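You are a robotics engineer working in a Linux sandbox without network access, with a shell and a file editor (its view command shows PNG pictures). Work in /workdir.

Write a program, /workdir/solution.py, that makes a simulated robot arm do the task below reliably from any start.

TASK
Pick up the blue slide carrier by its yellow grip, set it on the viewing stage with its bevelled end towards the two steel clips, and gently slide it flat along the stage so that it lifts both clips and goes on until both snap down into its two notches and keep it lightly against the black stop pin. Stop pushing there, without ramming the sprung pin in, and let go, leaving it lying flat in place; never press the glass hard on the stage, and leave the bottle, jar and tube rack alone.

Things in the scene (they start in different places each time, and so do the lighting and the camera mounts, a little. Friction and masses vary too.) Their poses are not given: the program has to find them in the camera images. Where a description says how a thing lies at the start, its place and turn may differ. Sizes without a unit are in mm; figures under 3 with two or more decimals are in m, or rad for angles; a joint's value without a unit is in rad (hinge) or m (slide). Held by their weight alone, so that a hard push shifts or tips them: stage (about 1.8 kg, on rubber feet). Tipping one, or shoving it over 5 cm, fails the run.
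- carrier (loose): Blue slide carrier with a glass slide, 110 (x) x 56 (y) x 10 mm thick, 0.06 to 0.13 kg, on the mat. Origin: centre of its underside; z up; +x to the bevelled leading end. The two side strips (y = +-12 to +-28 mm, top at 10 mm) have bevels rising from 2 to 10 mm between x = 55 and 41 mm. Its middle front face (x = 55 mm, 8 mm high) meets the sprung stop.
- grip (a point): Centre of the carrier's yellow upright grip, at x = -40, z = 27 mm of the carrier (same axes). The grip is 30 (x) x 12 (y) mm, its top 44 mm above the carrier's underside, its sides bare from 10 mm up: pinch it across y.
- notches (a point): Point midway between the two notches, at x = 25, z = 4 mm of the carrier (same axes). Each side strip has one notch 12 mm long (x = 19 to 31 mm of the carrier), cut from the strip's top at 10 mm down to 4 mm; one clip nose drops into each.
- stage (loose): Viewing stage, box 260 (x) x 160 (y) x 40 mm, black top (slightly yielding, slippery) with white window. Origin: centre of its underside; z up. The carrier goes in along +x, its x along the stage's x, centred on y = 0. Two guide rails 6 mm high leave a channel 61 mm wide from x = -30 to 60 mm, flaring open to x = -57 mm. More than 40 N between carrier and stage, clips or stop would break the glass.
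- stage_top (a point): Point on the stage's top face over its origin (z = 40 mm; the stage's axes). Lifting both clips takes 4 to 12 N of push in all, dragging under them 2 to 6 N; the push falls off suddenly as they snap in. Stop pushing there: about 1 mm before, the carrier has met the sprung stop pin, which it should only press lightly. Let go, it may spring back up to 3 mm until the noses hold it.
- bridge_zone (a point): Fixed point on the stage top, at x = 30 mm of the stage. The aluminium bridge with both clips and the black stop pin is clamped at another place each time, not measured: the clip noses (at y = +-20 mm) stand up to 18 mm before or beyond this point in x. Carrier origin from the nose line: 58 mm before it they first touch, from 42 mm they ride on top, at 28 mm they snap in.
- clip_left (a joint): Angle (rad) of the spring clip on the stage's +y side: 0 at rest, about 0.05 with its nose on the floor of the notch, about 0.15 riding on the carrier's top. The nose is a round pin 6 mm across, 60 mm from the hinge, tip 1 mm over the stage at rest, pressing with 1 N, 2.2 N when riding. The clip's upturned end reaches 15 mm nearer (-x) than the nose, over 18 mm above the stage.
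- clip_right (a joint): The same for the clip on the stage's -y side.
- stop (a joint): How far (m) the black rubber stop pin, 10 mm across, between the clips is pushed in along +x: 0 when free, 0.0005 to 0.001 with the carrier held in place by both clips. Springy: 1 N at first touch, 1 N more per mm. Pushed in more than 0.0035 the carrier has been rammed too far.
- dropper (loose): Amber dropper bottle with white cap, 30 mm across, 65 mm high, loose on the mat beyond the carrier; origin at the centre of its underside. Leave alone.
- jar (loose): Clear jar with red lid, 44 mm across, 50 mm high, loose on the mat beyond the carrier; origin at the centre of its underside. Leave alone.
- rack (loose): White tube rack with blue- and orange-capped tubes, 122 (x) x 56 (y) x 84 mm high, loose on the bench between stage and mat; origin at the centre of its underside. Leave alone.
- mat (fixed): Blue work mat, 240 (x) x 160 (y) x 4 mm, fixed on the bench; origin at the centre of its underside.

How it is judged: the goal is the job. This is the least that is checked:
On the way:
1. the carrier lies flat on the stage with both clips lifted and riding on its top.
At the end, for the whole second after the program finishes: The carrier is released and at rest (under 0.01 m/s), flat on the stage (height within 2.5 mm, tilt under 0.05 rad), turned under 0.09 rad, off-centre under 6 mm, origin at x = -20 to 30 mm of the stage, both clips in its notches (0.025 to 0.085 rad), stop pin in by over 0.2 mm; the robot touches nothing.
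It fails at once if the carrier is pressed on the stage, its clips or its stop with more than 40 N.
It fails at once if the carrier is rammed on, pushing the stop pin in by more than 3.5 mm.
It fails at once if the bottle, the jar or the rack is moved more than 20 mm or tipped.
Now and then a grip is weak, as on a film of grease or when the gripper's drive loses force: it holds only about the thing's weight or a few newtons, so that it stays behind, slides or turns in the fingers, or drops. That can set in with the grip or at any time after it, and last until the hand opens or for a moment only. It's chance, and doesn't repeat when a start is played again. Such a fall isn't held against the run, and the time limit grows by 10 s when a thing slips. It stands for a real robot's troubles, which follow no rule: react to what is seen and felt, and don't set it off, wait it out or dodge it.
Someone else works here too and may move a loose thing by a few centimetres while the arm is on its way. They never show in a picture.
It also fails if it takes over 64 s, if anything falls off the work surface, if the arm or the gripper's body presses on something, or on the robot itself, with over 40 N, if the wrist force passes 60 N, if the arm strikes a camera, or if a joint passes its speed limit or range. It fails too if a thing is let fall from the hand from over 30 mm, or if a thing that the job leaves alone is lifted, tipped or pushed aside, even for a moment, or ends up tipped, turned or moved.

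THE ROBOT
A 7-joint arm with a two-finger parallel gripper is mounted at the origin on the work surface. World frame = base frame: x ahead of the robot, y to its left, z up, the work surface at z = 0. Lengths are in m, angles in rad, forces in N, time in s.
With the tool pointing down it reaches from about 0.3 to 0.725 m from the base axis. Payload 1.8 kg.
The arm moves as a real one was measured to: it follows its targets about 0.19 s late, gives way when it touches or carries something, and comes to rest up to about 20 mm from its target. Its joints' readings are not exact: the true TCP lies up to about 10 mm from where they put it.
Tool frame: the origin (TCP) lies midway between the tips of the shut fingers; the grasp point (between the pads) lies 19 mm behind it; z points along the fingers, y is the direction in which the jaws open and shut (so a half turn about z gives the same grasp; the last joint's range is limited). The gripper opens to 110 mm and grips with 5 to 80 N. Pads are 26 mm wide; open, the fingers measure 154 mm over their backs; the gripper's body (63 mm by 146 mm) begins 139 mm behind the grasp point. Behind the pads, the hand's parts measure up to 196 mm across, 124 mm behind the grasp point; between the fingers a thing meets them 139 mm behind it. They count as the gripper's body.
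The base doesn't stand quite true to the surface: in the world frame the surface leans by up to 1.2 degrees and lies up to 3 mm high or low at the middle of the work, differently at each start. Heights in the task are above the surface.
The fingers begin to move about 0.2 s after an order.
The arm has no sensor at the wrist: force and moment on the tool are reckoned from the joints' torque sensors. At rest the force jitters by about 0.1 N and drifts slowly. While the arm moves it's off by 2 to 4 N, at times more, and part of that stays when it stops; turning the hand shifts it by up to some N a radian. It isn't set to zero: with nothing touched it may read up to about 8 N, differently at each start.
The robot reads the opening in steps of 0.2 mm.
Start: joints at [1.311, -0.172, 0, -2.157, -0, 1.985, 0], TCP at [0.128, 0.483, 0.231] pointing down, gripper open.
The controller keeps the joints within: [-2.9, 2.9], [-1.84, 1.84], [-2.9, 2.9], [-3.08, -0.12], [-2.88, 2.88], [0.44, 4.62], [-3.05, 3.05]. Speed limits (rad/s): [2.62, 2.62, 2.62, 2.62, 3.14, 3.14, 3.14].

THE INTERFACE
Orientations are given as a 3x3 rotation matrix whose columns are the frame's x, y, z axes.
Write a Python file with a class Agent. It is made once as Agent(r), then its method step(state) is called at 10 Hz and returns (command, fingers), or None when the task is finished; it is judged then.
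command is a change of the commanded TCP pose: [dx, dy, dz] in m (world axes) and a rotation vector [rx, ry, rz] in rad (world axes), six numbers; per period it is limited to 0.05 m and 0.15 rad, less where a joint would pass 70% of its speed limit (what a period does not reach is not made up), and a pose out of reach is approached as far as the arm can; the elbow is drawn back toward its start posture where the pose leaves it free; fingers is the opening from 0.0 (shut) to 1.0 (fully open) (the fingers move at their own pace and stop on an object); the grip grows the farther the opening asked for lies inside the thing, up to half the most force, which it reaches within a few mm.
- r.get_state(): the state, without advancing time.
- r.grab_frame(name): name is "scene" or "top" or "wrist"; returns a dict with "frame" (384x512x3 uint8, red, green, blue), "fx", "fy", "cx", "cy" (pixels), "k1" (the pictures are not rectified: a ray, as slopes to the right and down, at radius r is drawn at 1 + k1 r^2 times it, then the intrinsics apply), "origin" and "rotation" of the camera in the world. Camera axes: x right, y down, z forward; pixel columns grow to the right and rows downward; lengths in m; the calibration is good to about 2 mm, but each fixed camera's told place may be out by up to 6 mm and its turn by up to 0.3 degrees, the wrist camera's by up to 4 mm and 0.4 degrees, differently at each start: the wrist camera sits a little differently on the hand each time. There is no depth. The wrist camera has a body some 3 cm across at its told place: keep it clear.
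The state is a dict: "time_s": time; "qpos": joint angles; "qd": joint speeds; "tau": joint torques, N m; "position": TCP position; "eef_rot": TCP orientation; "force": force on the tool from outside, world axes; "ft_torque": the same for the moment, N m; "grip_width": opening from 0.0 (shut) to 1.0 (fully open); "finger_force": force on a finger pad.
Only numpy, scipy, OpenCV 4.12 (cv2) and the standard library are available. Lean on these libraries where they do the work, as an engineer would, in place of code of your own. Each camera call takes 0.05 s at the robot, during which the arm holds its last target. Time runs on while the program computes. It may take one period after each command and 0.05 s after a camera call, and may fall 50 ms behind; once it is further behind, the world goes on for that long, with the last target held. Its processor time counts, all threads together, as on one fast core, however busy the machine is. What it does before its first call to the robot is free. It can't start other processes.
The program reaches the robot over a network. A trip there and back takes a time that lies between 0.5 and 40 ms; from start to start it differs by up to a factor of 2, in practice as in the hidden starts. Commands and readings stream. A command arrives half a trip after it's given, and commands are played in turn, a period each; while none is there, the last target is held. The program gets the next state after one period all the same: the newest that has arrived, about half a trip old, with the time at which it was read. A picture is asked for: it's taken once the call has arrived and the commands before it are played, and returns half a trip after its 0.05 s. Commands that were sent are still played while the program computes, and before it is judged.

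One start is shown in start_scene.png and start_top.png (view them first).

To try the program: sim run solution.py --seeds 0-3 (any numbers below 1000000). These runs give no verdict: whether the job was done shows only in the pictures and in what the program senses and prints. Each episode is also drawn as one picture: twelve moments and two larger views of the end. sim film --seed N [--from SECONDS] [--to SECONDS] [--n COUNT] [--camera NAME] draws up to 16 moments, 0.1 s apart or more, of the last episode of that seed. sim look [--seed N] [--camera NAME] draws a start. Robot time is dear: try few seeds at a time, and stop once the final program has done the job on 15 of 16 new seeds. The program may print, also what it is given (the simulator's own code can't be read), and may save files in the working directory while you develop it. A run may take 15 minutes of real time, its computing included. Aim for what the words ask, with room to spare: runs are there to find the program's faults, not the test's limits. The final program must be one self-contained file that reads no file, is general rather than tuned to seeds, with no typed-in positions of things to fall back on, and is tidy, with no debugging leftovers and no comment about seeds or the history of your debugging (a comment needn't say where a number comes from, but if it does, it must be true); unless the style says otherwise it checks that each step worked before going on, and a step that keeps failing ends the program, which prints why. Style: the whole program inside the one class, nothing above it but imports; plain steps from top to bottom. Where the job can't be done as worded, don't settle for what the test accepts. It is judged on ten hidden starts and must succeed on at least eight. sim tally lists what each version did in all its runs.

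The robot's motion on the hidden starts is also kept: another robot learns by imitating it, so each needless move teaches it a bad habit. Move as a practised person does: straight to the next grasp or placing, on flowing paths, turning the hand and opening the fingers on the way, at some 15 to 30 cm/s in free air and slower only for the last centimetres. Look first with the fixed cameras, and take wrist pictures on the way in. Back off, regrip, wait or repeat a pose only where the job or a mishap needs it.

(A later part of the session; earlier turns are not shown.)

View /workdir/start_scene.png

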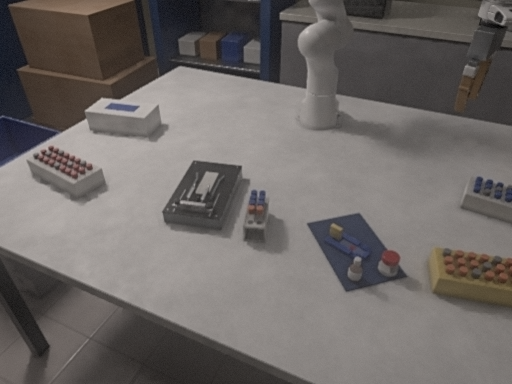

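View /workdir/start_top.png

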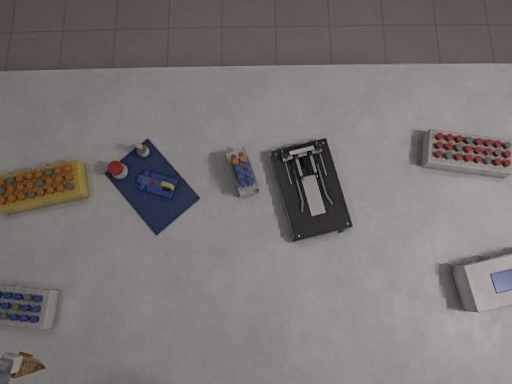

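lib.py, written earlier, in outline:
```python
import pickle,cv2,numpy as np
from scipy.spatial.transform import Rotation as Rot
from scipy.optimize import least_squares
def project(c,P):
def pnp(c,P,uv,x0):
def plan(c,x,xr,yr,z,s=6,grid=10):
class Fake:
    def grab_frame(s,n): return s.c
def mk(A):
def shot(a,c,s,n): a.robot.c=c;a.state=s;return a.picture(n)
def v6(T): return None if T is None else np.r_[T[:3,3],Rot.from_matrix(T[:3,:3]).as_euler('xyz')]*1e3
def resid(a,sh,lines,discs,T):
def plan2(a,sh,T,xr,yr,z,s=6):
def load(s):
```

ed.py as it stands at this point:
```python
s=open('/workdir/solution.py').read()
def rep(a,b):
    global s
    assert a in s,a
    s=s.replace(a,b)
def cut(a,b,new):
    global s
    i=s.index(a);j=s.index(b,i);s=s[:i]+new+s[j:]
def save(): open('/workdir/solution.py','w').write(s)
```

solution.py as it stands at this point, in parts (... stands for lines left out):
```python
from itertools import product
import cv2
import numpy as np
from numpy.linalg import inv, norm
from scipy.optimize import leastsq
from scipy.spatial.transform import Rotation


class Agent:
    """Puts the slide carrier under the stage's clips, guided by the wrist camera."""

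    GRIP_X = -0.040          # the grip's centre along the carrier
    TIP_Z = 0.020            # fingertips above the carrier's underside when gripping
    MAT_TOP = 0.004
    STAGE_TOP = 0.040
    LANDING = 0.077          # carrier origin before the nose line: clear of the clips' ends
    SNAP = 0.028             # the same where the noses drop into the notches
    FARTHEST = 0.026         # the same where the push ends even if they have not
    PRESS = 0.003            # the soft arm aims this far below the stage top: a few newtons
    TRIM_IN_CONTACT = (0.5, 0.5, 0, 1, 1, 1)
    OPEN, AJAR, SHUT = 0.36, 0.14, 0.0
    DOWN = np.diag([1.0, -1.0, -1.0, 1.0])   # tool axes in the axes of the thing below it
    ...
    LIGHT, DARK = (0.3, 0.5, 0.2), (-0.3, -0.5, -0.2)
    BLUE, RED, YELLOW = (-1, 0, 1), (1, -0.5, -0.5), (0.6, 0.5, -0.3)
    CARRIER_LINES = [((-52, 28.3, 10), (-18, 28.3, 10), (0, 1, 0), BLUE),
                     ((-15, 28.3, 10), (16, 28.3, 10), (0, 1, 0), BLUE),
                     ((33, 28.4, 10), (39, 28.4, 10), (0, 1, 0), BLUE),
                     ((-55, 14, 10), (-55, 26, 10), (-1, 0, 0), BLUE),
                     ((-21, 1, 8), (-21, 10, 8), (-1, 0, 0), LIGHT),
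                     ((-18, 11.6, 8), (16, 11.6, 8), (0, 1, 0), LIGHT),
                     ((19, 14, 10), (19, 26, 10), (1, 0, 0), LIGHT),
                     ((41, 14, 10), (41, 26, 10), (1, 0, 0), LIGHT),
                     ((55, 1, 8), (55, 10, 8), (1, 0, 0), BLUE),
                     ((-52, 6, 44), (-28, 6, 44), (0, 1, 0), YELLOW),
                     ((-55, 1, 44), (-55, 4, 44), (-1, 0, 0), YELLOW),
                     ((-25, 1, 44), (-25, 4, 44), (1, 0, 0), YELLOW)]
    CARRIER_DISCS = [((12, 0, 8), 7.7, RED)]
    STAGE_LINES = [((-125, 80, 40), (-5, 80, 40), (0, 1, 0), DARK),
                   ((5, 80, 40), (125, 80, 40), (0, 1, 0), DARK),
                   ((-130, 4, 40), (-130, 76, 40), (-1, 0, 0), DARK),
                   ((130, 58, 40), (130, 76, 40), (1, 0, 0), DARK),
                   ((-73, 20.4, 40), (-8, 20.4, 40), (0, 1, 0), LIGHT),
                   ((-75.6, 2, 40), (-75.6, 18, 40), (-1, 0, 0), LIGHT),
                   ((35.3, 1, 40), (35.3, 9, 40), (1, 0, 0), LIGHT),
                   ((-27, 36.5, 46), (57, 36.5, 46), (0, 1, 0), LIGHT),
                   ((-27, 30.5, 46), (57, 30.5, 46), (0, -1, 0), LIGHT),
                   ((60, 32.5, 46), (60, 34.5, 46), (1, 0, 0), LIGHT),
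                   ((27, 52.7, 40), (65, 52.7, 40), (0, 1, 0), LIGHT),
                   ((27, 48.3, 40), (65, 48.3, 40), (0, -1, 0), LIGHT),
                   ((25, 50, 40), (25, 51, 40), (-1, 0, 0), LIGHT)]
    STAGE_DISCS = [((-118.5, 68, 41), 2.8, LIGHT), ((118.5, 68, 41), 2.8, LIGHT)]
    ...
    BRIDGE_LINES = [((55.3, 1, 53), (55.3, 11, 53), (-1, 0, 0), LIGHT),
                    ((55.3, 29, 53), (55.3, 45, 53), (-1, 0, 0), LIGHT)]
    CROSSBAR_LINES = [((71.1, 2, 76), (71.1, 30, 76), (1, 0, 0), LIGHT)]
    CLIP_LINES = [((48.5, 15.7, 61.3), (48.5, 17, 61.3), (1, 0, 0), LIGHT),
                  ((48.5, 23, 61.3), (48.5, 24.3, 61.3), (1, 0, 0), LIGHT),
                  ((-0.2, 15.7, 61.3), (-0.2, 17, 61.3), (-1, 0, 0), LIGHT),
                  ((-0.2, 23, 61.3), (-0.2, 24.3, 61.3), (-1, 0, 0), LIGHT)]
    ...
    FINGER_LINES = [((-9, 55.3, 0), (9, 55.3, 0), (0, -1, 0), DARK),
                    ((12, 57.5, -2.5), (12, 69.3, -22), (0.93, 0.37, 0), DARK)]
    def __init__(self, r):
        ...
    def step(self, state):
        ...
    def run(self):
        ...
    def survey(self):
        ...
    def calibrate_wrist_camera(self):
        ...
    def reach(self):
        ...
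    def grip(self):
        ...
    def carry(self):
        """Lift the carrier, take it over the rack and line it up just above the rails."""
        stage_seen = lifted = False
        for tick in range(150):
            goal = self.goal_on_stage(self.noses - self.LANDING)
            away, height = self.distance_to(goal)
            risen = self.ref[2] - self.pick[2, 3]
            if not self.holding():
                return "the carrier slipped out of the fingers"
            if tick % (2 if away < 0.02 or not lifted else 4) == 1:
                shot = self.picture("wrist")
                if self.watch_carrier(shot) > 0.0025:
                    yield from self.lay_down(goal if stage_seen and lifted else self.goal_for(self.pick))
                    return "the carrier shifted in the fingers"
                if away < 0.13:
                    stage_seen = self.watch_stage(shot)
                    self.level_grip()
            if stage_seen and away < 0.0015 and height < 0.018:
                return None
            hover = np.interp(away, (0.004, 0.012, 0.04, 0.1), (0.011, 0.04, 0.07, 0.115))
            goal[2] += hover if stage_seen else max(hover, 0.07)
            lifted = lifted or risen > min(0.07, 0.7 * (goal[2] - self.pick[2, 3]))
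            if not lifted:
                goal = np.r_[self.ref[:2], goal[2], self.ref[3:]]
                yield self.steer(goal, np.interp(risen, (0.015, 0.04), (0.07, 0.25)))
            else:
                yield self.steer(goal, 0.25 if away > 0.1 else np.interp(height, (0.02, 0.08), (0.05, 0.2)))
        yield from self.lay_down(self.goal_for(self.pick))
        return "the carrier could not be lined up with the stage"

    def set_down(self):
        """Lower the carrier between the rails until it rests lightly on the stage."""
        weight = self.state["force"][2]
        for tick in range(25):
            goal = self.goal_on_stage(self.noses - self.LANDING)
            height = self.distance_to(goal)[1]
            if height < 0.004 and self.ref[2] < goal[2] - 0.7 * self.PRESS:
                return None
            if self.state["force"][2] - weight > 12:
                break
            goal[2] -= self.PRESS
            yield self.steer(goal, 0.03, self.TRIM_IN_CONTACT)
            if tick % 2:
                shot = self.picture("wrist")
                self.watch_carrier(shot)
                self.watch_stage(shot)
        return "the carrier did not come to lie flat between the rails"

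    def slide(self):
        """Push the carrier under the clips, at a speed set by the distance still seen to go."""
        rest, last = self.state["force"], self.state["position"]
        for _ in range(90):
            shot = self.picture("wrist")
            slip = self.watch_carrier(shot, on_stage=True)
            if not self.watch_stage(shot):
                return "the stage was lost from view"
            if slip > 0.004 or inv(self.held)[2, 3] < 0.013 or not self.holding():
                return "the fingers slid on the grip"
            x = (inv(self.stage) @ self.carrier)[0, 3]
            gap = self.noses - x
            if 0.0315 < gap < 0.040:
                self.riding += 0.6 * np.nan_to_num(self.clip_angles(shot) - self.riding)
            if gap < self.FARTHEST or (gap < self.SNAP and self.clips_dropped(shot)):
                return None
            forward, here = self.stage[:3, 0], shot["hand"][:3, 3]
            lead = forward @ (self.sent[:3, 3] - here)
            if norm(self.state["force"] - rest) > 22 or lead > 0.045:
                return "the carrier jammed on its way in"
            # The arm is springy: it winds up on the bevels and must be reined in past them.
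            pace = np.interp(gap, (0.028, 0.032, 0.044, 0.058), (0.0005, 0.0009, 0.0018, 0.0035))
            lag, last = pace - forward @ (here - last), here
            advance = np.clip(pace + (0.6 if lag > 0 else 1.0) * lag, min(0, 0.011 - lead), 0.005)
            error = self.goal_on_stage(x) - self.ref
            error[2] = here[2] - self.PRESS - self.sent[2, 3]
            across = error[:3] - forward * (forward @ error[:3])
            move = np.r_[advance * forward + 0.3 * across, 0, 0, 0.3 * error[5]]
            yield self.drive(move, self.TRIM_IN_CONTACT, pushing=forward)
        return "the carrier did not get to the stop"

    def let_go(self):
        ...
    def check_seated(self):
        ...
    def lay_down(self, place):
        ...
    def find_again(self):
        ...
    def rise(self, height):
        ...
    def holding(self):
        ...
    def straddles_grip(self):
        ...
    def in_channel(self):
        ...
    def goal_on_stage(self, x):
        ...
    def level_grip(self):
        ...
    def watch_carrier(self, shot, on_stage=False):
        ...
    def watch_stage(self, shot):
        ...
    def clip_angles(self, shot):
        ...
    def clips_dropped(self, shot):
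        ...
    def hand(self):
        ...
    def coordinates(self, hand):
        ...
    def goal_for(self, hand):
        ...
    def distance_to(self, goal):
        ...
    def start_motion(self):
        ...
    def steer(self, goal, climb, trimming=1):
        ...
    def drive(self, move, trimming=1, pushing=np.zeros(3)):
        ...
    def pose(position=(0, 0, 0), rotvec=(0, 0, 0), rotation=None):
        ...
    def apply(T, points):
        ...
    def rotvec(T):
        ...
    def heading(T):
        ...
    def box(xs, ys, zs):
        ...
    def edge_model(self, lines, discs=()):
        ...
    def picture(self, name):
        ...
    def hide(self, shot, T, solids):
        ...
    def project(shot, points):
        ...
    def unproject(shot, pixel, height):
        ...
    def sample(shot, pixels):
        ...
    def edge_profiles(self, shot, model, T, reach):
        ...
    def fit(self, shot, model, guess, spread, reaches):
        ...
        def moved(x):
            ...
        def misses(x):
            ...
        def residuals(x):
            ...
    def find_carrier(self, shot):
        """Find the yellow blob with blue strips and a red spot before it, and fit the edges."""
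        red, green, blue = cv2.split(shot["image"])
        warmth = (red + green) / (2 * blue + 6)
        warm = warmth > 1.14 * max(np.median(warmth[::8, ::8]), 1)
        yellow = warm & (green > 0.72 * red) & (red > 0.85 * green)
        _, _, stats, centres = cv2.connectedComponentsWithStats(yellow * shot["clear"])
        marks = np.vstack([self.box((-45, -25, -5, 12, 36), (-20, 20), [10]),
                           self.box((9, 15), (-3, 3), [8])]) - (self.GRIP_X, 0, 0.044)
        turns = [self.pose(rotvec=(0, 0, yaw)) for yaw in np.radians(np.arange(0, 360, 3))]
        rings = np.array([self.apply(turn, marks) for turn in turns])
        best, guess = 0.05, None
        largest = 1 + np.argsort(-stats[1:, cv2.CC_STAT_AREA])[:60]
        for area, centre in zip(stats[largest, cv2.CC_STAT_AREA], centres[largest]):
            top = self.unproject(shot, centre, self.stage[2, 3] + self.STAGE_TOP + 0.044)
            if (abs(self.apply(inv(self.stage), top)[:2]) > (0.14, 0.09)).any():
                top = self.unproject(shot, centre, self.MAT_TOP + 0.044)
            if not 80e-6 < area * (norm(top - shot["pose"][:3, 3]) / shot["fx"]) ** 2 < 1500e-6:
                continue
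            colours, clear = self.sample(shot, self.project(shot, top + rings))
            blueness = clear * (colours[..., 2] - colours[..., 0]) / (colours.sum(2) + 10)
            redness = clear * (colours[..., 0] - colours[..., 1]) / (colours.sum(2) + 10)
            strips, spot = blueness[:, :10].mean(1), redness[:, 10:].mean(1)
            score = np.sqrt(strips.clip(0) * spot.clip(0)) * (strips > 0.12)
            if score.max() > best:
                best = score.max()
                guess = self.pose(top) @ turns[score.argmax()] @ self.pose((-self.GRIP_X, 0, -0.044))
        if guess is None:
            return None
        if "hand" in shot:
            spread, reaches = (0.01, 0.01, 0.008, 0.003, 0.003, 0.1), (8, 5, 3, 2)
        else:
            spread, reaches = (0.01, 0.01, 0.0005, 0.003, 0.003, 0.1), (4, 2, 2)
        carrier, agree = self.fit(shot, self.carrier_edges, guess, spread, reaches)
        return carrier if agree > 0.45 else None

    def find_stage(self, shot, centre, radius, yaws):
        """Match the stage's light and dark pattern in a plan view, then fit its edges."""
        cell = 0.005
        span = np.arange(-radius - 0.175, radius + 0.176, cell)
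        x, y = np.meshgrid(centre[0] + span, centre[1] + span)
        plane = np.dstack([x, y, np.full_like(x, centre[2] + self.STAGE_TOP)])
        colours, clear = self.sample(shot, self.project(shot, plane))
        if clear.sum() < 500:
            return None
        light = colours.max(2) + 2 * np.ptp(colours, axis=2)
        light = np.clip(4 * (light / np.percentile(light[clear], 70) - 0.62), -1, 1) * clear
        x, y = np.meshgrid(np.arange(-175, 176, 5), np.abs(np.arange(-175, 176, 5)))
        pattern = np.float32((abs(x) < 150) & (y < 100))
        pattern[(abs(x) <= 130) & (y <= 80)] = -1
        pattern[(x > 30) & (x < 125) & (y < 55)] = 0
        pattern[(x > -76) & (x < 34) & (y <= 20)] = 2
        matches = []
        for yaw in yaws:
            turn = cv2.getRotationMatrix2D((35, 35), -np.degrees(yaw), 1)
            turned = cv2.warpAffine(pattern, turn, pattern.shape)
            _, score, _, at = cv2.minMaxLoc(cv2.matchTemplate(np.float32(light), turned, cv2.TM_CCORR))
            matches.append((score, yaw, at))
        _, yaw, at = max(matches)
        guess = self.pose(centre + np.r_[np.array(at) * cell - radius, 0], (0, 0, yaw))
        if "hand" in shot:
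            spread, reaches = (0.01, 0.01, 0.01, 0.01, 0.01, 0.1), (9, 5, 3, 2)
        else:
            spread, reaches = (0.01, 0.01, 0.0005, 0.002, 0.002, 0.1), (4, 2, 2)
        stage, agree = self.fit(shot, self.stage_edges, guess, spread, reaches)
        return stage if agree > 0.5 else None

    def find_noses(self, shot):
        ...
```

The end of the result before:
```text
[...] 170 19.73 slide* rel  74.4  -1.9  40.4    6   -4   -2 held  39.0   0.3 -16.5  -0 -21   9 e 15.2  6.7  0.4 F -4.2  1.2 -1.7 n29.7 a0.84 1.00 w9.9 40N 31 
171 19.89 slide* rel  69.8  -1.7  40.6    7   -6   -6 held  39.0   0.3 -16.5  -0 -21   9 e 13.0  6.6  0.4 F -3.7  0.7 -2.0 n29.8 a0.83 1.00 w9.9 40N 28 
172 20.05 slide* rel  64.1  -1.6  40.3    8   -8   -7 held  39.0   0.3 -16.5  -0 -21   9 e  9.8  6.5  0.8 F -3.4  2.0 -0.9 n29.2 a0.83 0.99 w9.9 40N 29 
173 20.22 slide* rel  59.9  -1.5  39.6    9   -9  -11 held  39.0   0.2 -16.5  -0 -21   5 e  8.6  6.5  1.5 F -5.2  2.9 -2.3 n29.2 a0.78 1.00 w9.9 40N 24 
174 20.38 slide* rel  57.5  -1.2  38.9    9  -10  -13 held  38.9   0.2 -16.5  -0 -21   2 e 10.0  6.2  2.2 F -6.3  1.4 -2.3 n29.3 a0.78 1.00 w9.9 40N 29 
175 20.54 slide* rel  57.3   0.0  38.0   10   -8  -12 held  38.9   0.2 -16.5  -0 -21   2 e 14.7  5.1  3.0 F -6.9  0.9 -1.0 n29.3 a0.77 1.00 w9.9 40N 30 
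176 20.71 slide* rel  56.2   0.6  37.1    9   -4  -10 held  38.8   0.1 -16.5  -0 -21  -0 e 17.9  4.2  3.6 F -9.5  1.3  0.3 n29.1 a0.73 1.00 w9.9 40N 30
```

```bash
cd /workdir; cat > m10.py <<'E'
from lib import *
import sys
for s in sys.argv[1:]:
    L,S=load(s); k=max(i for i,l in enumerate(L[:-1]) if l['phase']=='grip' and L[i+1]['phase']=='carry'); C=[l for l in L[k:] if l['phase'] in('carry','set_down')]
    x=np.array([l['held'][0,3] for l in C])*1e3; sl=np.array([l['held'][0,3] for l in L[k:] if l['phase']=='slide'])*1e3
    print(s,'tip %.1f x0 %.1f w %.1f'%(C[0]['held'][2,3]*1e3,x[0],C[3]['st']['grip_width']*110),'drift',(x[::5]-x[0]).round(1),'slide',(np.array([sl.min(),sl.max()])-x[0]).round(1))
E
python3 m10.py 0 1 5 6 7 8 9 11 $(seq 12 19)
```

```text
0 tip 15.3 x0 40.0 w 9.9 drift [ 0.  -0.  -0.1 -0.2 -0.3 -0.4 -0.4 -0.4 -0.4 -0.4] slide [-0.6 -0.4]
1 tip 15.0 x0 42.8 w 9.9 drift [ 0.  -0.1  0.1 -0.2 -0.3 -0.4 -0.4 -0.4 -0.4] slide [-0.9 -0.5]
5 tip 14.9 x0 37.7 w 9.9 drift [ 0.   0.  -0.  -0.  -0.1 -0.1 -0.1 -0.1 -0.1] slide [-0.8 -0.2]
6 tip 15.4 x0 37.5 w 9.9 drift [ 0.  -0.  -0.   0.  -0.  -0.1 -0.1 -0.1 -0.1] slide [-0.3  0.2]
7 tip 15.1 x0 41.6 w 9.9 drift [ 0.  -0.   0.  -0.  -0.  -0.1 -0.1 -0.1 -0.1 -0.2] slide [-0.5 -0.2]
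8 tip 13.4 x0 41.4 w 9.9 drift [ 0.   0.1  0.1 -0.1 -0.2 -0.4 -0.2 -0.2 -0.1] slide [-0.7 -0.1]
9 tip 18.4 x0 41.1 w 9.9 drift [ 0.  -0.1 -0.  -0.1 -0.2 -0.  -0.1 -0.1 -0.1 -0.1 -0.1 -0.1 -0.1 -0.1] slide [-0.4 -0. ]
11 tip 16.6 x0 38.8 w 9.9 drift [ 0.   0.   0.  -0.   0.2  0.1  0.1  0.1] slide [-0.3  0.2]
12 tip 19.3 x0 37.9 w 9.9 drift [ 0.  -0.   0.  -0.1 -0.  -0.2 -0.5 -0.5 -0.4 -0.4 -0.4] slide [-0.9 -0.6]
13 tip 19.0 x0 41.5 w 9.9 drift [ 0.  -0.  -0.  -0.  -0.1 -0.4 -0.3 -0.7 -0.6 -0.6 -0.6] slide [-1.  -0.6]
14 tip 19.4 x0 39.3 w 9.9 drift [ 0.   0.   0.1 -0.   0.   0.2  0.1  0.1] slide [-0.4 -0. ]
15 tip 18.8 x0 38.2 w 9.9 drift [ 0.   0.   0.  -0.1 -0.2 -0.1  0.1 -0.1 -0.1] slide [0.  0.4]
16 tip 19.3 x0 39.4 w 9.9 drift [ 0.   0.  -0.1 -0.2 -0.3 -0.2 -0.4 -0.4 -0.4 -0.4] slide [-0.7 -0.3]
17 tip 17.8 x0 41.5 w 9.9 drift [ 0.  -0.  -0.  -0.1 -0.1 -0.1 -0.1  0.1  0.1] slide [-0.1  0.3]
18 tip 19.9 x0 38.3 w 9.9 drift [ 0.  -0.  -0.  -0.   0.1  0.1  0.2  0.2] slide [-0.2  0.3]
19 tip 21.1 x0 37.7 w 9.5 drift [ 0.  -0.2 -0.2 -0.2 -0.3 -2.3 -2.3 -2.2 -2.3] slide [-1.9 -1.2]
```

```bash
cd /workdir; python3 - <<'E'
from ed import *
rep('TIP_Z = 0.020','TIP_Z = 0.018'); rep('< 0.013 or','< 0.012 or'); rep('if slip > 0.004 or','if shift > 0.0025 or'); rep('slip = self.watch_carrier','shift = self.watch_carrier')
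rep('if 0.0315 < gap < 0.040','if 0.0325 < gap < 0.041')
cut('''        weight = self.state["force"][2]''','    def slide','''        rest, shift = self.state["force"][2], 0
        for tick in range(14):
            goal = self.goal_on_stage(self.noses - self.LANDING)
            height = self.distance_to(goal)[1]
            if height < 0.0035 and self.ref[2] < goal[2] - 0.7 * self.PRESS:
                return "the carrier has tilted in the fingers" if shift > 0.0014 else None
            if self.state["force"][2] - rest > 12:
                break
            goal[2] -= self.PRESS
            yield self.steer(goal, 0.03, self.TRIM_IN_CONTACT)
            if tick % 2 and height > 0.006:
                shot = self.picture("wrist")
                shift = self.watch_carrier(shot)
                self.watch_stage(shot)
        return "the carrier did not come to lie flat between the rails"

''')
rep('''            if tick % (2 if away''','''            if not lifted and self.state["finger_force"] < 15:
                yield from self.lay_down(self.goal_for(self.pick))
                return "the grip lost its force"
            if tick % (2 if away''')
rep('''        return stage if agree > 0.5 else None''','''        return stage if agree > (0.65 if "hand" in shot else 0.5) else None''')
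rep('return carrier if agree > 0.45','return carrier if agree > 0.4')
save()
E
cat solution.py; awk 'length>105' solution.py | wc -l
```

```text
from itertools import product

import cv2
import numpy as np
from numpy.linalg import inv, norm
from scipy.optimize import leastsq
from scipy.spatial.transform import Rotation


class Agent:
    """Puts the slide carrier under the stage's clips, guided by the wrist camera."""

    GRIP_X = -0.040          # the grip's centre along the carrier
    TIP_Z = 0.018            # fingertips above the carrier's underside when gripping
    MAT_TOP = 0.004
    STAGE_TOP = 0.040
    LANDING = 0.077          # carrier origin before the nose line: clear of the clips' ends
    SNAP = 0.028             # the same where the noses drop into the notches
    FARTHEST = 0.026         # the same where the push ends even if they have not
    PRESS = 0.003            # the soft arm aims this far below the stage top: a few newtons
    TRIM_IN_CONTACT = (0.5, 0.5, 0, 1, 1, 1)
    OPEN, AJAR, SHUT = 0.36, 0.14, 0.0
    DOWN = np.diag([1.0, -1.0, -1.0, 1.0])   # tool axes in the axes of the thing below it

    # Edges, in mm, on the +y half of each thing: start, end, the direction in which
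    # the colour falls, and that colour. Discs: centre, radius, colour.
    LIGHT, DARK = (0.3, 0.5, 0.2), (-0.3, -0.5, -0.2)
    BLUE, RED, YELLOW = (-1, 0, 1), (1, -0.5, -0.5), (0.6, 0.5, -0.3)
    CARRIER_LINES = [((-52, 28.3, 10), (-18, 28.3, 10), (0, 1, 0), BLUE),
                     ((-15, 28.3, 10), (16, 28.3, 10), (0, 1, 0), BLUE),
                     ((33, 28.4, 10), (39, 28.4, 10), (0, 1, 0), BLUE),
                     ((-55, 14, 10), (-55, 26, 10), (-1, 0, 0), BLUE),
                     ((-21, 1, 8), (-21, 10, 8), (-1, 0, 0), LIGHT),
                     ((-18, 11.6, 8), (16, 11.6, 8), (0, 1, 0), LIGHT),
                     ((19, 14, 10), (19, 26, 10), (1, 0, 0), LIGHT),
                     ((41, 14, 10), (41, 26, 10), (1, 0, 0), LIGHT),
                     ((55, 1, 8), (55, 10, 8), (1, 0, 0), BLUE),
                     ((-52, 6, 44), (-28, 6, 44), (0, 1, 0), YELLOW),
                     ((-55, 1, 44), (-55, 4, 44), (-1, 0, 0), YELLOW),
                     ((-25, 1, 44), (-25, 4, 44), (1, 0, 0), YELLOW)]
    CARRIER_DISCS = [((12, 0, 8), 7.7, RED)]
    STAGE_LINES = [((-125, 80, 40), (-5, 80, 40), (0, 1, 0), DARK),
                   ((5, 80, 40), (125, 80, 40), (0, 1, 0), DARK),
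                   ((-130, 4, 40), (-130, 76, 40), (-1, 0, 0), DARK),
                   ((130, 58, 40), (130, 76, 40), (1, 0, 0), DARK),
                   ((-73, 20.4, 40), (-8, 20.4, 40), (0, 1, 0), LIGHT),
                   ((-75.6, 2, 40), (-75.6, 18, 40), (-1, 0, 0), LIGHT),
                   ((35.3, 1, 40), (35.3, 9, 40), (1, 0, 0), LIGHT),
                   ((-27, 36.5, 46), (57, 36.5, 46), (0, 1, 0), LIGHT),
                   ((-27, 30.5, 46), (57, 30.5, 46), (0, -1, 0), LIGHT),
                   ((60, 32.5, 46), (60, 34.5, 46), (1, 0, 0), LIGHT),
                   ((27, 52.7, 40), (65, 52.7, 40), (0, 1, 0), LIGHT),
                   ((27, 48.3, 40), (65, 48.3, 40), (0, -1, 0), LIGHT),
                   ((25, 50, 40), (25, 51, 40), (-1, 0, 0), LIGHT)]
    STAGE_DISCS = [((-118.5, 68, 41), 2.8, LIGHT), ((118.5, 68, 41), 2.8, LIGHT)]
    # The bridge and the resting clips, with x counted from the nose line.
    BRIDGE_LINES = [((55.3, 1, 53), (55.3, 11, 53), (-1, 0, 0), LIGHT),
                    ((55.3, 29, 53), (55.3, 45, 53), (-1, 0, 0), LIGHT)]
    CROSSBAR_LINES = [((71.1, 2, 76), (71.1, 30, 76), (1, 0, 0), LIGHT)]
    CLIP_LINES = [((48.5, 15.7, 61.3), (48.5, 17, 61.3), (1, 0, 0), LIGHT),
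                  ((48.5, 23, 61.3), (48.5, 24.3, 61.3), (1, 0, 0), LIGHT),
                  ((-0.2, 15.7, 61.3), (-0.2, 17, 61.3), (-1, 0, 0), LIGHT),
                  ((-0.2, 23, 61.3), (-0.2, 24.3, 61.3), (-1, 0, 0), LIGHT)]
    # The tips of the fully open fingers, in the tool frame.
    FINGER_LINES = [((-9, 55.3, 0), (9, 55.3, 0), (0, -1, 0), DARK),
                    ((12, 57.5, -2.5), (12, 69.3, -22), (0.93, 0.37, 0), DARK)]

    def __init__(self, r):
        cv2.setNumThreads(1)
        self.robot = r
        self.carrier_edges = self.edge_model(self.CARRIER_LINES, self.CARRIER_DISCS)
        self.stage_edges = self.edge_model(self.STAGE_LINES, self.STAGE_DISCS)
        self.bridge_edges = self.edge_model(self.BRIDGE_LINES)
        self.resting_edges = self.edge_model(self.BRIDGE_LINES + self.CLIP_LINES)
        self.clip_edges = self.edge_model(self.CLIP_LINES)
        self.riding = np.array([0.15, 0.15])   # clip angles as seen on the carrier's top
        self.steps = self.run()

    def step(self, state):
        self.state = state
        try:
            return next(self.steps, None)
        except RuntimeError as reason:
            print("Stopped:", reason)
            return None

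    # ------------------------------------------------------------------- the job

    def run(self):
        """Each step yields commands, and returns what went wrong, if anything did."""
        self.start_motion()
        self.survey()
        self.calibrate_wrist_camera()
        for attempts_left in (4, 3, 2, 1, 0):
            trouble = (yield from self.reach()) or (yield from self.grip())
            if not trouble and not self.in_channel():
                trouble = (yield from self.carry()) or (yield from self.set_down())
            trouble = trouble or (yield from self.slide())
            yield from self.let_go()
            trouble = trouble or self.check_seated()
            if not trouble or not attempts_left:
                break
            print("Trying again:", trouble)
            yield from self.find_again()
        yield from self.rise(0.06)
        if trouble:
            raise RuntimeError(trouble)
        print("Done: the carrier is seated under both clips.")

    def survey(self):
        """Find the stage, its nose line and the carrier with the top camera."""
        for _ in range(3):
            shot = self.picture("top")
            middle = self.unproject(shot, (shot["cx"], shot["cy"]), 0)
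            self.stage = self.find_stage(shot, middle, 0.45, np.radians(np.arange(0, 360, 8)))
            if self.stage is not None:
                self.noses = self.find_noses(shot)
                self.carrier = self.find_carrier(shot)
                if self.carrier is None:
                    self.carrier = self.find_carrier(self.picture("scene"))
                if self.carrier is not None:
                    self.seen_close = False
                    return
        raise RuntimeError("the stage or the carrier was not found")

    def calibrate_wrist_camera(self):
        """Correct the camera's place on the hand by where it sees the open fingertips."""
        shot = self.robot.grab_frame("wrist")
        self.told_mount = inv(self.hand()) @ self.pose(shot["origin"], rotation=shot["rotation"])
        self.mount = self.told_mount
        shot = self.picture("wrist")
        shot["clear"][:] = 1
        hand, agree = self.fit(shot, self.edge_model(self.FINGER_LINES), shot["hand"],
                               (0.003, 0.003, 0.003, 0.002, 0.002, 0.002), (8, 4, 2))
        if agree > 0.6:
            self.mount = inv(hand) @ shot["pose"]

    def reach(self):
        """Swoop to the grip, coming lower as the hand lines up, looking on the way in."""
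        self.fingers = self.OPEN
        rest, missed = self.state["force"][2], False
        for tick in range(100):
            back = 0 if self.seen_close else 0.02
            grasp = self.pose((self.GRIP_X - back, 0, self.TIP_Z)) @ self.DOWN
            goal = self.goal_for(self.carrier @ grasp)
            away, height = self.distance_to(goal)
            if self.seen_close and away < 0.003 and abs(height) < 0.002:
                return None
            if height < 0.09 and self.state["force"][2] - rest > 15:
                yield from self.rise(0.06)
                return "the fingers met something on the way down"
            if away < 0.13 and height > 0.03 and (missed or tick % 3 == 0):
                carrier = self.find_carrier(self.picture("wrist"))
                if carrier is not None:
                    self.carrier, self.seen_close = carrier, True
                elif missed:
                    self.seen_close = False
                missed = carrier is None
            if not self.seen_close:
                goal[2] += np.interp(away, (0.12, 0.4), (0.13, 0.21))
            elif height > 0.02 or not self.straddles_grip():
                goal[2] += np.interp(away, (0.007, 0.015, 0.04, 0.12, 0.4), (0, 0.05, 0.09, 0.13, 0.21))
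            goal[2] = min(goal[2], max(self.ref[2], self.carrier[2, 3] + 0.15))
            yield self.steer(goal, np.interp(height, (0.02, 0.08), (0.05, 0.2)))
        return "the hand did not get to the carrier's grip"

    def grip(self):
        """Pinch the grip and measure how the carrier sits in the hand."""
        self.fingers = self.SHUT
        for _ in range(9):
            yield self.drive(np.zeros(6), trimming=0.3)
            if self.state["finger_force"] > 15:
                break
        if not self.holding():
            return "the fingers did not close on the grip"
        self.pick = self.hand()
        x, _, z = self.apply(inv(self.pick) @ self.carrier, (self.GRIP_X, 0, 0))
        self.held = self.gripped = self.pose((x - self.GRIP_X, 0, z)) @ self.DOWN
        if self.watch_carrier(self.picture("wrist")) > 0.006:
            return "the carrier does not sit properly in the fingers"
        self.gripped = self.held

    def carry(self):
        """Lift the carrier, take it over the rack and line it up just above the rails."""
        stage_seen = lifted = False
        for tick in range(150):
            goal = self.goal_on_stage(self.noses - self.LANDING)
            away, height = self.distance_to(goal)
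            risen = self.ref[2] - self.pick[2, 3]
            if not self.holding():
                return "the carrier slipped out of the fingers"
            if not lifted and self.state["finger_force"] < 15:
                yield from self.lay_down(self.goal_for(self.pick))
                return "the grip lost its force"
            if tick % (2 if away < 0.02 or not lifted else 4) == 1:
                shot = self.picture("wrist")
                if self.watch_carrier(shot) > 0.0025:
                    yield from self.lay_down(goal if stage_seen and lifted else self.goal_for(self.pick))
                    return "the carrier shifted in the fingers"
                if away < 0.13:
                    stage_seen = self.watch_stage(shot)
                    self.level_grip()
            if stage_seen and away < 0.0015 and height < 0.018:
                return None
            hover = np.interp(away, (0.004, 0.012, 0.04, 0.1), (0.011, 0.04, 0.07, 0.115))
            goal[2] += hover if stage_seen else max(hover, 0.07)
            lifted = lifted or risen > min(0.07, 0.7 * (goal[2] - self.pick[2, 3]))
            if not lifted:
                goal = np.r_[self.ref[:2], goal[2], self.ref[3:]]
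                yield self.steer(goal, np.interp(risen, (0.015, 0.04), (0.07, 0.25)))
            else:
                yield self.steer(goal, 0.25 if away > 0.1 else np.interp(height, (0.02, 0.08), (0.05, 0.2)))
        yield from self.lay_down(self.goal_for(self.pick))
        return "the carrier could not be lined up with the stage"

    def set_down(self):
        """Lower the carrier between the rails until it rests lightly on the stage."""
        rest, shift = self.state["force"][2], 0
        for tick in range(14):
            goal = self.goal_on_stage(self.noses - self.LANDING)
            height = self.distance_to(goal)[1]
            if height < 0.0035 and self.ref[2] < goal[2] - 0.7 * self.PRESS:
                return "the carrier has tilted in the fingers" if shift > 0.0014 else None
            if self.state["force"][2] - rest > 12:
                break
            goal[2] -= self.PRESS
            yield self.steer(goal, 0.03, self.TRIM_IN_CONTACT)
            if tick % 2 and height > 0.006:
                shot = self.picture("wrist")
                shift = self.watch_carrier(shot)
                self.watch_stage(shot)
        return "the carrier did not come to lie flat between the rails"

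    def slide(self):
        """Push the carrier under the clips, at a speed set by the distance still seen to go."""
        rest, last = self.state["force"], self.state["position"]
        for _ in range(90):
            shot = self.picture("wrist")
            shift = self.watch_carrier(shot, on_stage=True)
            if not self.watch_stage(shot):
                return "the stage was lost from view"
            if shift > 0.0025 or inv(self.held)[2, 3] < 0.012 or not self.holding():
                return "the fingers slid on the grip"
            x = (inv(self.stage) @ self.carrier)[0, 3]
            gap = self.noses - x
            if 0.0325 < gap < 0.041:
                self.riding += 0.6 * np.nan_to_num(self.clip_angles(shot) - self.riding)
            if gap < self.FARTHEST or (gap < self.SNAP and self.clips_dropped(shot)):
                return None
            forward, here = self.stage[:3, 0], shot["hand"][:3, 3]
            lead = forward @ (self.sent[:3, 3] - here)
            if norm(self.state["force"] - rest) > 22 or lead > 0.045:
                return "the carrier jammed on its way in"
            # The arm is springy: it winds up on the bevels and must be reined in past them.
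            pace = np.interp(gap, (0.028, 0.032, 0.044, 0.058), (0.0005, 0.0009, 0.0018, 0.0035))
            lag, last = pace - forward @ (here - last), here
            advance = np.clip(pace + (0.6 if lag > 0 else 1.0) * lag, min(0, 0.011 - lead), 0.005)
            error = self.goal_on_stage(x) - self.ref
            error[2] = here[2] - self.PRESS - self.sent[2, 3]
            across = error[:3] - forward * (forward @ error[:3])
            move = np.r_[advance * forward + 0.3 * across, 0, 0, 0.3 * error[5]]
            yield self.drive(move, self.TRIM_IN_CONTACT, pushing=forward)
        return "the carrier did not get to the stop"

    def let_go(self):
        """Take the push off and open the fingers."""
        self.fingers = self.OPEN
        if self.holding() and norm(self.move[:3]) < 0.007:
            relax = 0.75 * (self.state["position"] - self.sent[:3, 3]) + (0, 0, 0.003)
            yield self.drive(np.r_[relax, 0, 0, 0], trimming=0)
            self.move = np.zeros(6)
        for _ in range(2):
            for _ in range(8):
                yield self.drive(0.5 * self.move, trimming=0)
                if self.state["grip_width"] > 0.9 * self.OPEN:
                    return
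            self.fingers = self.AJAR   # the tips are caught between the side strips
            yield from self.rise(0.015)
            self.fingers = self.OPEN
        raise RuntimeError("the fingers did not open")

    def check_seated(self):
        """The free carrier must stay at the stop, with both clips down in its notches."""
< truncated lines 284-404 >
...lf, shot):
        """Each clip's angle about its hinge, from the ends of its leaf; NaN if not seen."""
        hinge = np.array([0.060, 0, 0.050])
        level = self.stage @ self.pose(hinge + (self.noses, 0, 0))
        angles = []
        for leaf in np.split(self.clip_edges - np.r_[hinge, np.zeros(6)], 2):
            clip, agree = self.fit(shot, leaf, level @ self.pose(rotvec=(0, 0.1, 0)),
                                   (0, 0, 0, 0, 0.1, 0), (3, 2))
            angles.append(self.rotvec(inv(level) @ clip)[1] if agree >= 0.5 else np.nan)
        return np.array(angles)

    def clips_dropped(self, shot):
        return (self.riding - self.clip_angles(shot) > 0.045).all()

    # -------------------------------------------------------------------- motion

    def hand(self):
        return self.pose(self.state["position"], rotation=self.state["eef_rot"])

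    def coordinates(self, hand):
        """A hand pose as x, y, z, two small tilts and a yaw counted near the planned one."""
        upright = hand @ self.DOWN
        yaw = np.unwrap([self.ref[5], self.heading(upright)])[1]
        return np.r_[hand[:3, 3], -np.arcsin(upright[1, 2]), np.arcsin(upright[0, 2]), yaw]

    def goal_for(self, hand):
        """Coordinates of a hand pose, with the yaw kept to what the last joint can make."""
        goal = self.coordinates(hand)
        bearing = np.arctan2(goal[1], goal[0])
        turn = np.unwrap([0, goal[5] - bearing])[1]
        if abs(turn) > 3.05 and abs(self.ref[5] - bearing) > 2:
            turn = np.copysign(turn, self.ref[5] - bearing)
        return np.r_[goal[:5], bearing + np.clip(turn, -2.92, 2.92)]

    def distance_to(self, goal):
        """How far the hand is off sideways, yaw included, and how far above the goal."""
        error = self.coordinates(self.hand()) - goal
        return norm(error[:2]) + 0.06 * abs(error[5]), error[2]

    def start_motion(self):
        self.ref = np.zeros(6)
        self.ref = self.coordinates(self.hand())
        self.sent = self.hand()
        self.move, self.trim = np.zeros(6), np.zeros(6)
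        self.plan = [np.r_[self.state["time_s"], self.ref]]

    def steer(self, goal, climb, trimming=1):
        """One period towards the goal, with limited speed and acceleration."""
        error = goal - self.ref
        across = max(norm(error[:2]) / 0.28, abs(error[5]) / 1.3)
        tilt = norm(error[3:5]) / 0.3
        times = np.array([across, across, abs(error[2]) / climb, tilt, tilt, across])
        wanted = 0.1 * error / np.maximum(np.maximum(times, np.sqrt(0.3 * times)), 0.13)
        change = wanted - self.move
        change /= max(1, norm(change[:3]) / 0.008, norm(change[3:]) / 0.04)
        return self.drive(self.move + change, trimming)

    def drive(self, move, trimming=1, pushing=np.zeros(3)):
        """Advance the planned pose; a slow trim takes out what joint friction holds back."""
        now, plan = self.state["time_s"], np.array(self.plan[-12:])
        due = [np.interp(now - np.array([0.08, 0.18, 0.28]), plan[:, 0], axis).mean() for axis in plan.T[1:]]
        limit = np.repeat([0.004, 0.02], 3)
        error = np.clip(due - self.coordinates(self.hand()), -limit, limit)
        error[:3] -= pushing * (pushing @ error[:3])
        gain = np.repeat([0.25, 0.17], 3) / (1 + (norm(self.move[:3]) / 0.015) ** 2 + (self.move[5] / 0.06) ** 2)
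        self.trim = np.clip(self.trim + gain * error * trimming, -5 * limit, 5 * limit)
        start = max(self.robot.get_state()["time_s"], plan[-1, 0])
        self.plan += [np.r_[start, self.ref], np.r_[start + 0.1, self.ref + move]]
        self.move, self.ref = move, self.ref + move
        aim = self.ref + self.trim
        target = self.pose(aim[:3], (aim[3], aim[4], 0)) @ self.pose(rotvec=(0, 0, aim[5])) @ self.DOWN
        command = np.r_[target[:3, 3] - self.sent[:3, 3], self.rotvec(target @ inv(self.sent))]
        self.sent = target
        return command, self.fingers

    # ------------------------------------------------------------------ geometry

    @staticmethod
    def pose(position=(0, 0, 0), rotvec=(0, 0, 0), rotation=None):
        """A 4x4 transform from a position and a rotation vector or matrix."""
        T = np.eye(4)
        T[:3, :3] = cv2.Rodrigues(np.array(rotvec, float))[0] if rotation is None else rotation
        T[:3, 3] = position
        return T

    @staticmethod
    def apply(T, points):
        return np.asarray(points) @ T[:3, :3].T + T[:3, 3]

    @staticmethod
    def rotvec(T):
        return Rotation.from_matrix(T[:3, :3]).as_rotvec()

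    @staticmethod
    def heading(T):
        return np.arctan2(T[1, 0], T[0, 0])

    @staticmethod
    def box(xs, ys, zs):
        """Corners, in m, of a box given in mm."""
        return np.array(list(product(xs, ys, zs))) / 1000

    # -------------------------------------------------------------------- vision

    def edge_model(self, lines, discs=()):
        """Edge samples, mirrored in y: rows of point, normal and colour weights."""
        rows = []
        for start, end, normal, colour in lines:
            start, end = np.array(start, float), np.array(end, float)
            count = int(np.clip(norm(end - start) / 2, 2, 12))
            rows += [np.r_[p / 1000, normal, colour] for p in np.linspace(start, end, count)]
        for centre, radius, colour in discs:
            for angle in np.arange(0.2, 2 * np.pi, 0.63):
                out = np.array([np.cos(angle), np.sin(angle), 0])
                rows.append(np.r_[(centre + radius * out) / 1000, out, colour])
        return np.vstack([rows, np.array(rows) * [1, -1, 1, 1, -1, 1, 1, 1, 1]])

    def picture(self, name):
        """A frame with its camera pose and a mask of what the hand does not hide."""
        shot = dict(self.robot.grab_frame(name))
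        shot["pose"] = self.pose(shot["origin"], rotation=shot["rotation"])
        shot["image"] = cv2.GaussianBlur(shot["frame"].astype(np.float32), (0, 0), 0.7)
        shot["clear"] = np.ones(shot["frame"].shape[:2], np.uint8)
        if name == "wrist":
            shot["hand"] = shot["pose"] @ inv(self.told_mount)
            shot["pose"] = shot["hand"] @ self.mount
            gap = 55 * self.state["grip_width"]
            finger = np.vstack([self.box((-14, 14), (gap - 2, gap + 5), [1]),
                                self.box((-14, 14), (gap - 2, gap + 34), [-50]),
                                self.box((-25, 20), (gap - 2, gap + 60), [-125])])
            body = self.box((-10, 27), (-80, 80), [-158])
            shot = self.hide(shot, shot["hand"], [finger, finger * [1, -1, 1], body])
        return shot

    def hide(self, shot, T, solids):
        """The picture with convex solids, placed at T, masked out."""
        clear = shot["clear"].copy()
        for corners in solids:
            pixels = self.project(shot, self.apply(T, corners))
            cv2.fillConvexPoly(clear, cv2.convexHull(np.int32(pixels.round())), 0)
        return dict(shot, clear=clear)

    @staticmethod
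    def project(shot, points):
        local = (points - shot["pose"][:3, 3]) @ shot["pose"][:3, :3]
        slope = local[..., :2] / np.maximum(local[..., 2:], 0.01)
        slope = slope * (1 + shot["k1"] * np.minimum((slope ** 2).sum(-1, keepdims=True), 2))
        return slope * (shot["fx"], shot["fy"]) + (shot["cx"], shot["cy"])

    @staticmethod
    def unproject(shot, pixel, height):
        K = np.array([[shot["fx"], 0, shot["cx"]], [0, shot["fy"], shot["cy"]], [0, 0, 1]])
        slope = cv2.undistortPoints(np.array([[pixel]], float), K, np.array([shot["k1"], 0, 0, 0]))
        ray, origin = shot["pose"][:3, :3] @ np.r_[slope.ravel(), 1], shot["pose"][:3, 3]
        return origin + ray * (height - origin[2]) / ray[2]

    @staticmethod
    def sample(shot, pixels):
        """Colours at a 2-D array of pixels, and which of them are in clear view."""
        pixels = pixels.astype(np.float32)
        return (cv2.remap(shot["image"], pixels, None, cv2.INTER_LINEAR),
                cv2.remap(shot["clear"], pixels, None, cv2.INTER_NEAREST) > 0)

    def edge_profiles(self, shot, model, T, reach):
        """Per sample: pixel, image normal, fall of its colour along that normal, visibility."""
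        points, out = self.apply(T, model[:, :3]), model[:, 3:6] @ T[:3, :3].T
        pixels = self.project(shot, points)
        along = self.project(shot, points + 0.001 * np.cross(T[:3, 2], out)) - pixels
        normals = along[:, ::-1] * (1, -1) / norm(along, axis=1, keepdims=True)
        outward = self.project(shot, points + 0.001 * out) - pixels
        normals *= np.sign((normals * outward).sum(1, keepdims=True))
        steps = np.arange(-reach - 1, reach + 1.1, 0.5)
        colours, clear = self.sample(shot, pixels[:, None] + steps[:, None] * normals[:, None])
        value = (colours * model[:, None, 6:]).sum(2)
        return pixels, normals, value[:, :-4] - value[:, 4:], clear.all(1)

    def fit(self, shot, model, guess, spread, reaches):
        """Fit an edge model near a guess that is good to `spread` (m and rad, own axes).

        Returns the pose and the share of the visible edges that agree with it.
        """
        def moved(x):
            return guess @ self.pose(x[:3] * spread[:3], x[3:] * spread[3:])

        def misses(x):
            return ((self.project(shot, self.apply(moved(x), points)) - found) * normals).sum(1)

        def residuals(x):
            miss = misses(x) / 0.4
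            return np.r_[np.sign(miss) * np.sqrt(np.log1p((miss / soft) ** 2)) * soft, x]

        x = np.zeros(6)
        for reach in reaches:
            pixels, normals, fall, visible = self.edge_profiles(shot, model, moved(x), reach)
            peak = fall.argmax(1)
            rows = np.flatnonzero(visible & (fall.max(1) > 4) & (peak > 0) & (peak < 4 * reach))
            if len(rows) < 4 * np.count_nonzero(spread):
                return guess, 0.0
            a, b, c = (fall[rows, peak[rows] + i] for i in (-1, 0, 1))
            shift = 0.5 * (peak[rows] + 0.5 * (a - c) / (a - 2 * b + c - 1e-6)) - reach
            points, normals, soft = model[rows, :3], normals[rows], reach / 2
            found = pixels[rows] + shift[:, None] * normals
            x = leastsq(residuals, x + 1e-3, epsfcn=1e-6, xtol=1e-3, ftol=1e-3, maxfev=70,
                        full_output=True)[0]
        return moved(x), (np.abs(misses(x)) < 0.8).sum() / visible.sum()

    def find_carrier(self, shot):
        """Find the yellow blob with blue strips and a red spot before it, and fit the edges."""
        red, green, blue = cv2.split(shot["image"])
        warmth = (red + green) / (2 * blue + 6)
        warm = warmth > 1.14 * max(np.median(warmth[::8, ::8]), 1)
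        yellow = warm & (green > 0.72 * red) & (red > 0.85 * green)
        _, _, stats, centres = cv2.connectedComponentsWithStats(yellow * shot["clear"])
        marks = np.vstack([self.box((-45, -25, -5, 12, 36), (-20, 20), [10]),
                           self.box((9, 15), (-3, 3), [8])]) - (self.GRIP_X, 0, 0.044)
        turns = [self.pose(rotvec=(0, 0, yaw)) for yaw in np.radians(np.arange(0, 360, 3))]
        rings = np.array([self.apply(turn, marks) for turn in turns])
        best, guess = 0.05, None
        largest = 1 + np.argsort(-stats[1:, cv2.CC_STAT_AREA])[:60]
        for area, centre in zip(stats[largest, cv2.CC_STAT_AREA], centres[largest]):
            top = self.unproject(shot, centre, self.stage[2, 3] + self.STAGE_TOP + 0.044)
            if (abs(self.apply(inv(self.stage), top)[:2]) > (0.14, 0.09)).any():
                top = self.unproject(shot, centre, self.MAT_TOP + 0.044)
            if not 80e-6 < area * (norm(top - shot["pose"][:3, 3]) / shot["fx"]) ** 2 < 1500e-6:
                continue
            colours, clear = self.sample(shot, self.project(shot, top + rings))
            blueness = clear * (colours[..., 2] - colours[..., 0]) / (colours.sum(2) + 10)
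            redness = clear * (colours[..., 0] - colours[..., 1]) / (colours.sum(2) + 10)
            strips, spot = blueness[:, :10].mean(1), redness[:, 10:].mean(1)
            score = np.sqrt(strips.clip(0) * spot.clip(0)) * (strips > 0.12)
            if score.max() > best:
                best = score.max()
                guess = self.pose(top) @ turns[score.argmax()] @ self.pose((-self.GRIP_X, 0, -0.044))
        if guess is None:
            return None
        if "hand" in shot:
            spread, reaches = (0.01, 0.01, 0.008, 0.003, 0.003, 0.1), (8, 5, 3, 2)
        else:
            spread, reaches = (0.01, 0.01, 0.0005, 0.003, 0.003, 0.1), (4, 2, 2)
        carrier, agree = self.fit(shot, self.carrier_edges, guess, spread, reaches)
        return carrier if agree > 0.4 else None

    def find_stage(self, shot, centre, radius, yaws):
        """Match the stage's light and dark pattern in a plan view, then fit its edges."""
        cell = 0.005
        span = np.arange(-radius - 0.175, radius + 0.176, cell)
        x, y = np.meshgrid(centre[0] + span, centre[1] + span)
        plane = np.dstack([x, y, np.full_like(x, centre[2] + self.STAGE_TOP)])
        colours, clear = self.sample(shot, self.project(shot, plane))
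        if clear.sum() < 500:
            return None
        light = colours.max(2) + 2 * np.ptp(colours, axis=2)
        light = np.clip(4 * (light / np.percentile(light[clear], 70) - 0.62), -1, 1) * clear
        x, y = np.meshgrid(np.arange(-175, 176, 5), np.abs(np.arange(-175, 176, 5)))
        pattern = np.float32((abs(x) < 150) & (y < 100))
        pattern[(abs(x) <= 130) & (y <= 80)] = -1
        pattern[(x > 30) & (x < 125) & (y < 55)] = 0
        pattern[(x > -76) & (x < 34) & (y <= 20)] = 2
        matches = []
        for yaw in yaws:
            turn = cv2.getRotationMatrix2D((35, 35), -np.degrees(yaw), 1)
            turned = cv2.warpAffine(pattern, turn, pattern.shape)
            _, score, _, at = cv2.minMaxLoc(cv2.matchTemplate(np.float32(light), turned, cv2.TM_CCORR))
            matches.append((score, yaw, at))
        _, yaw, at = max(matches)
        guess = self.pose(centre + np.r_[np.array(at) * cell - radius, 0], (0, 0, yaw))
        if "hand" in shot:
            spread, reaches = (0.01, 0.01, 0.01, 0.01, 0.01, 0.1), (9, 5, 3, 2)
        else:
            spread, reaches = (0.01, 0.01, 0.0005, 0.002, 0.002, 0.1), (4, 2, 2)
        stage, agree = self.fit(shot, self.stage_edges, guess, spread, reaches)
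        return stage if agree > (0.65 if "hand" in shot else 0.5) else None

    def find_noses(self, shot):
        """The nose line's x on the stage: where in its range the bridge's edges match best."""
        places = np.linspace(0.010, 0.050, 41)
        edges = np.vstack([self.resting_edges, self.edge_model(self.CROSSBAR_LINES)])
        model = np.vstack([edges + np.r_[x, np.zeros(8)] for x in places])
        fall = self.edge_profiles(shot, model, self.stage, 0)[2].reshape(len(places), -1)
        return places[np.arcsinh(fall / 15).mean(1).argmax()]
4
```

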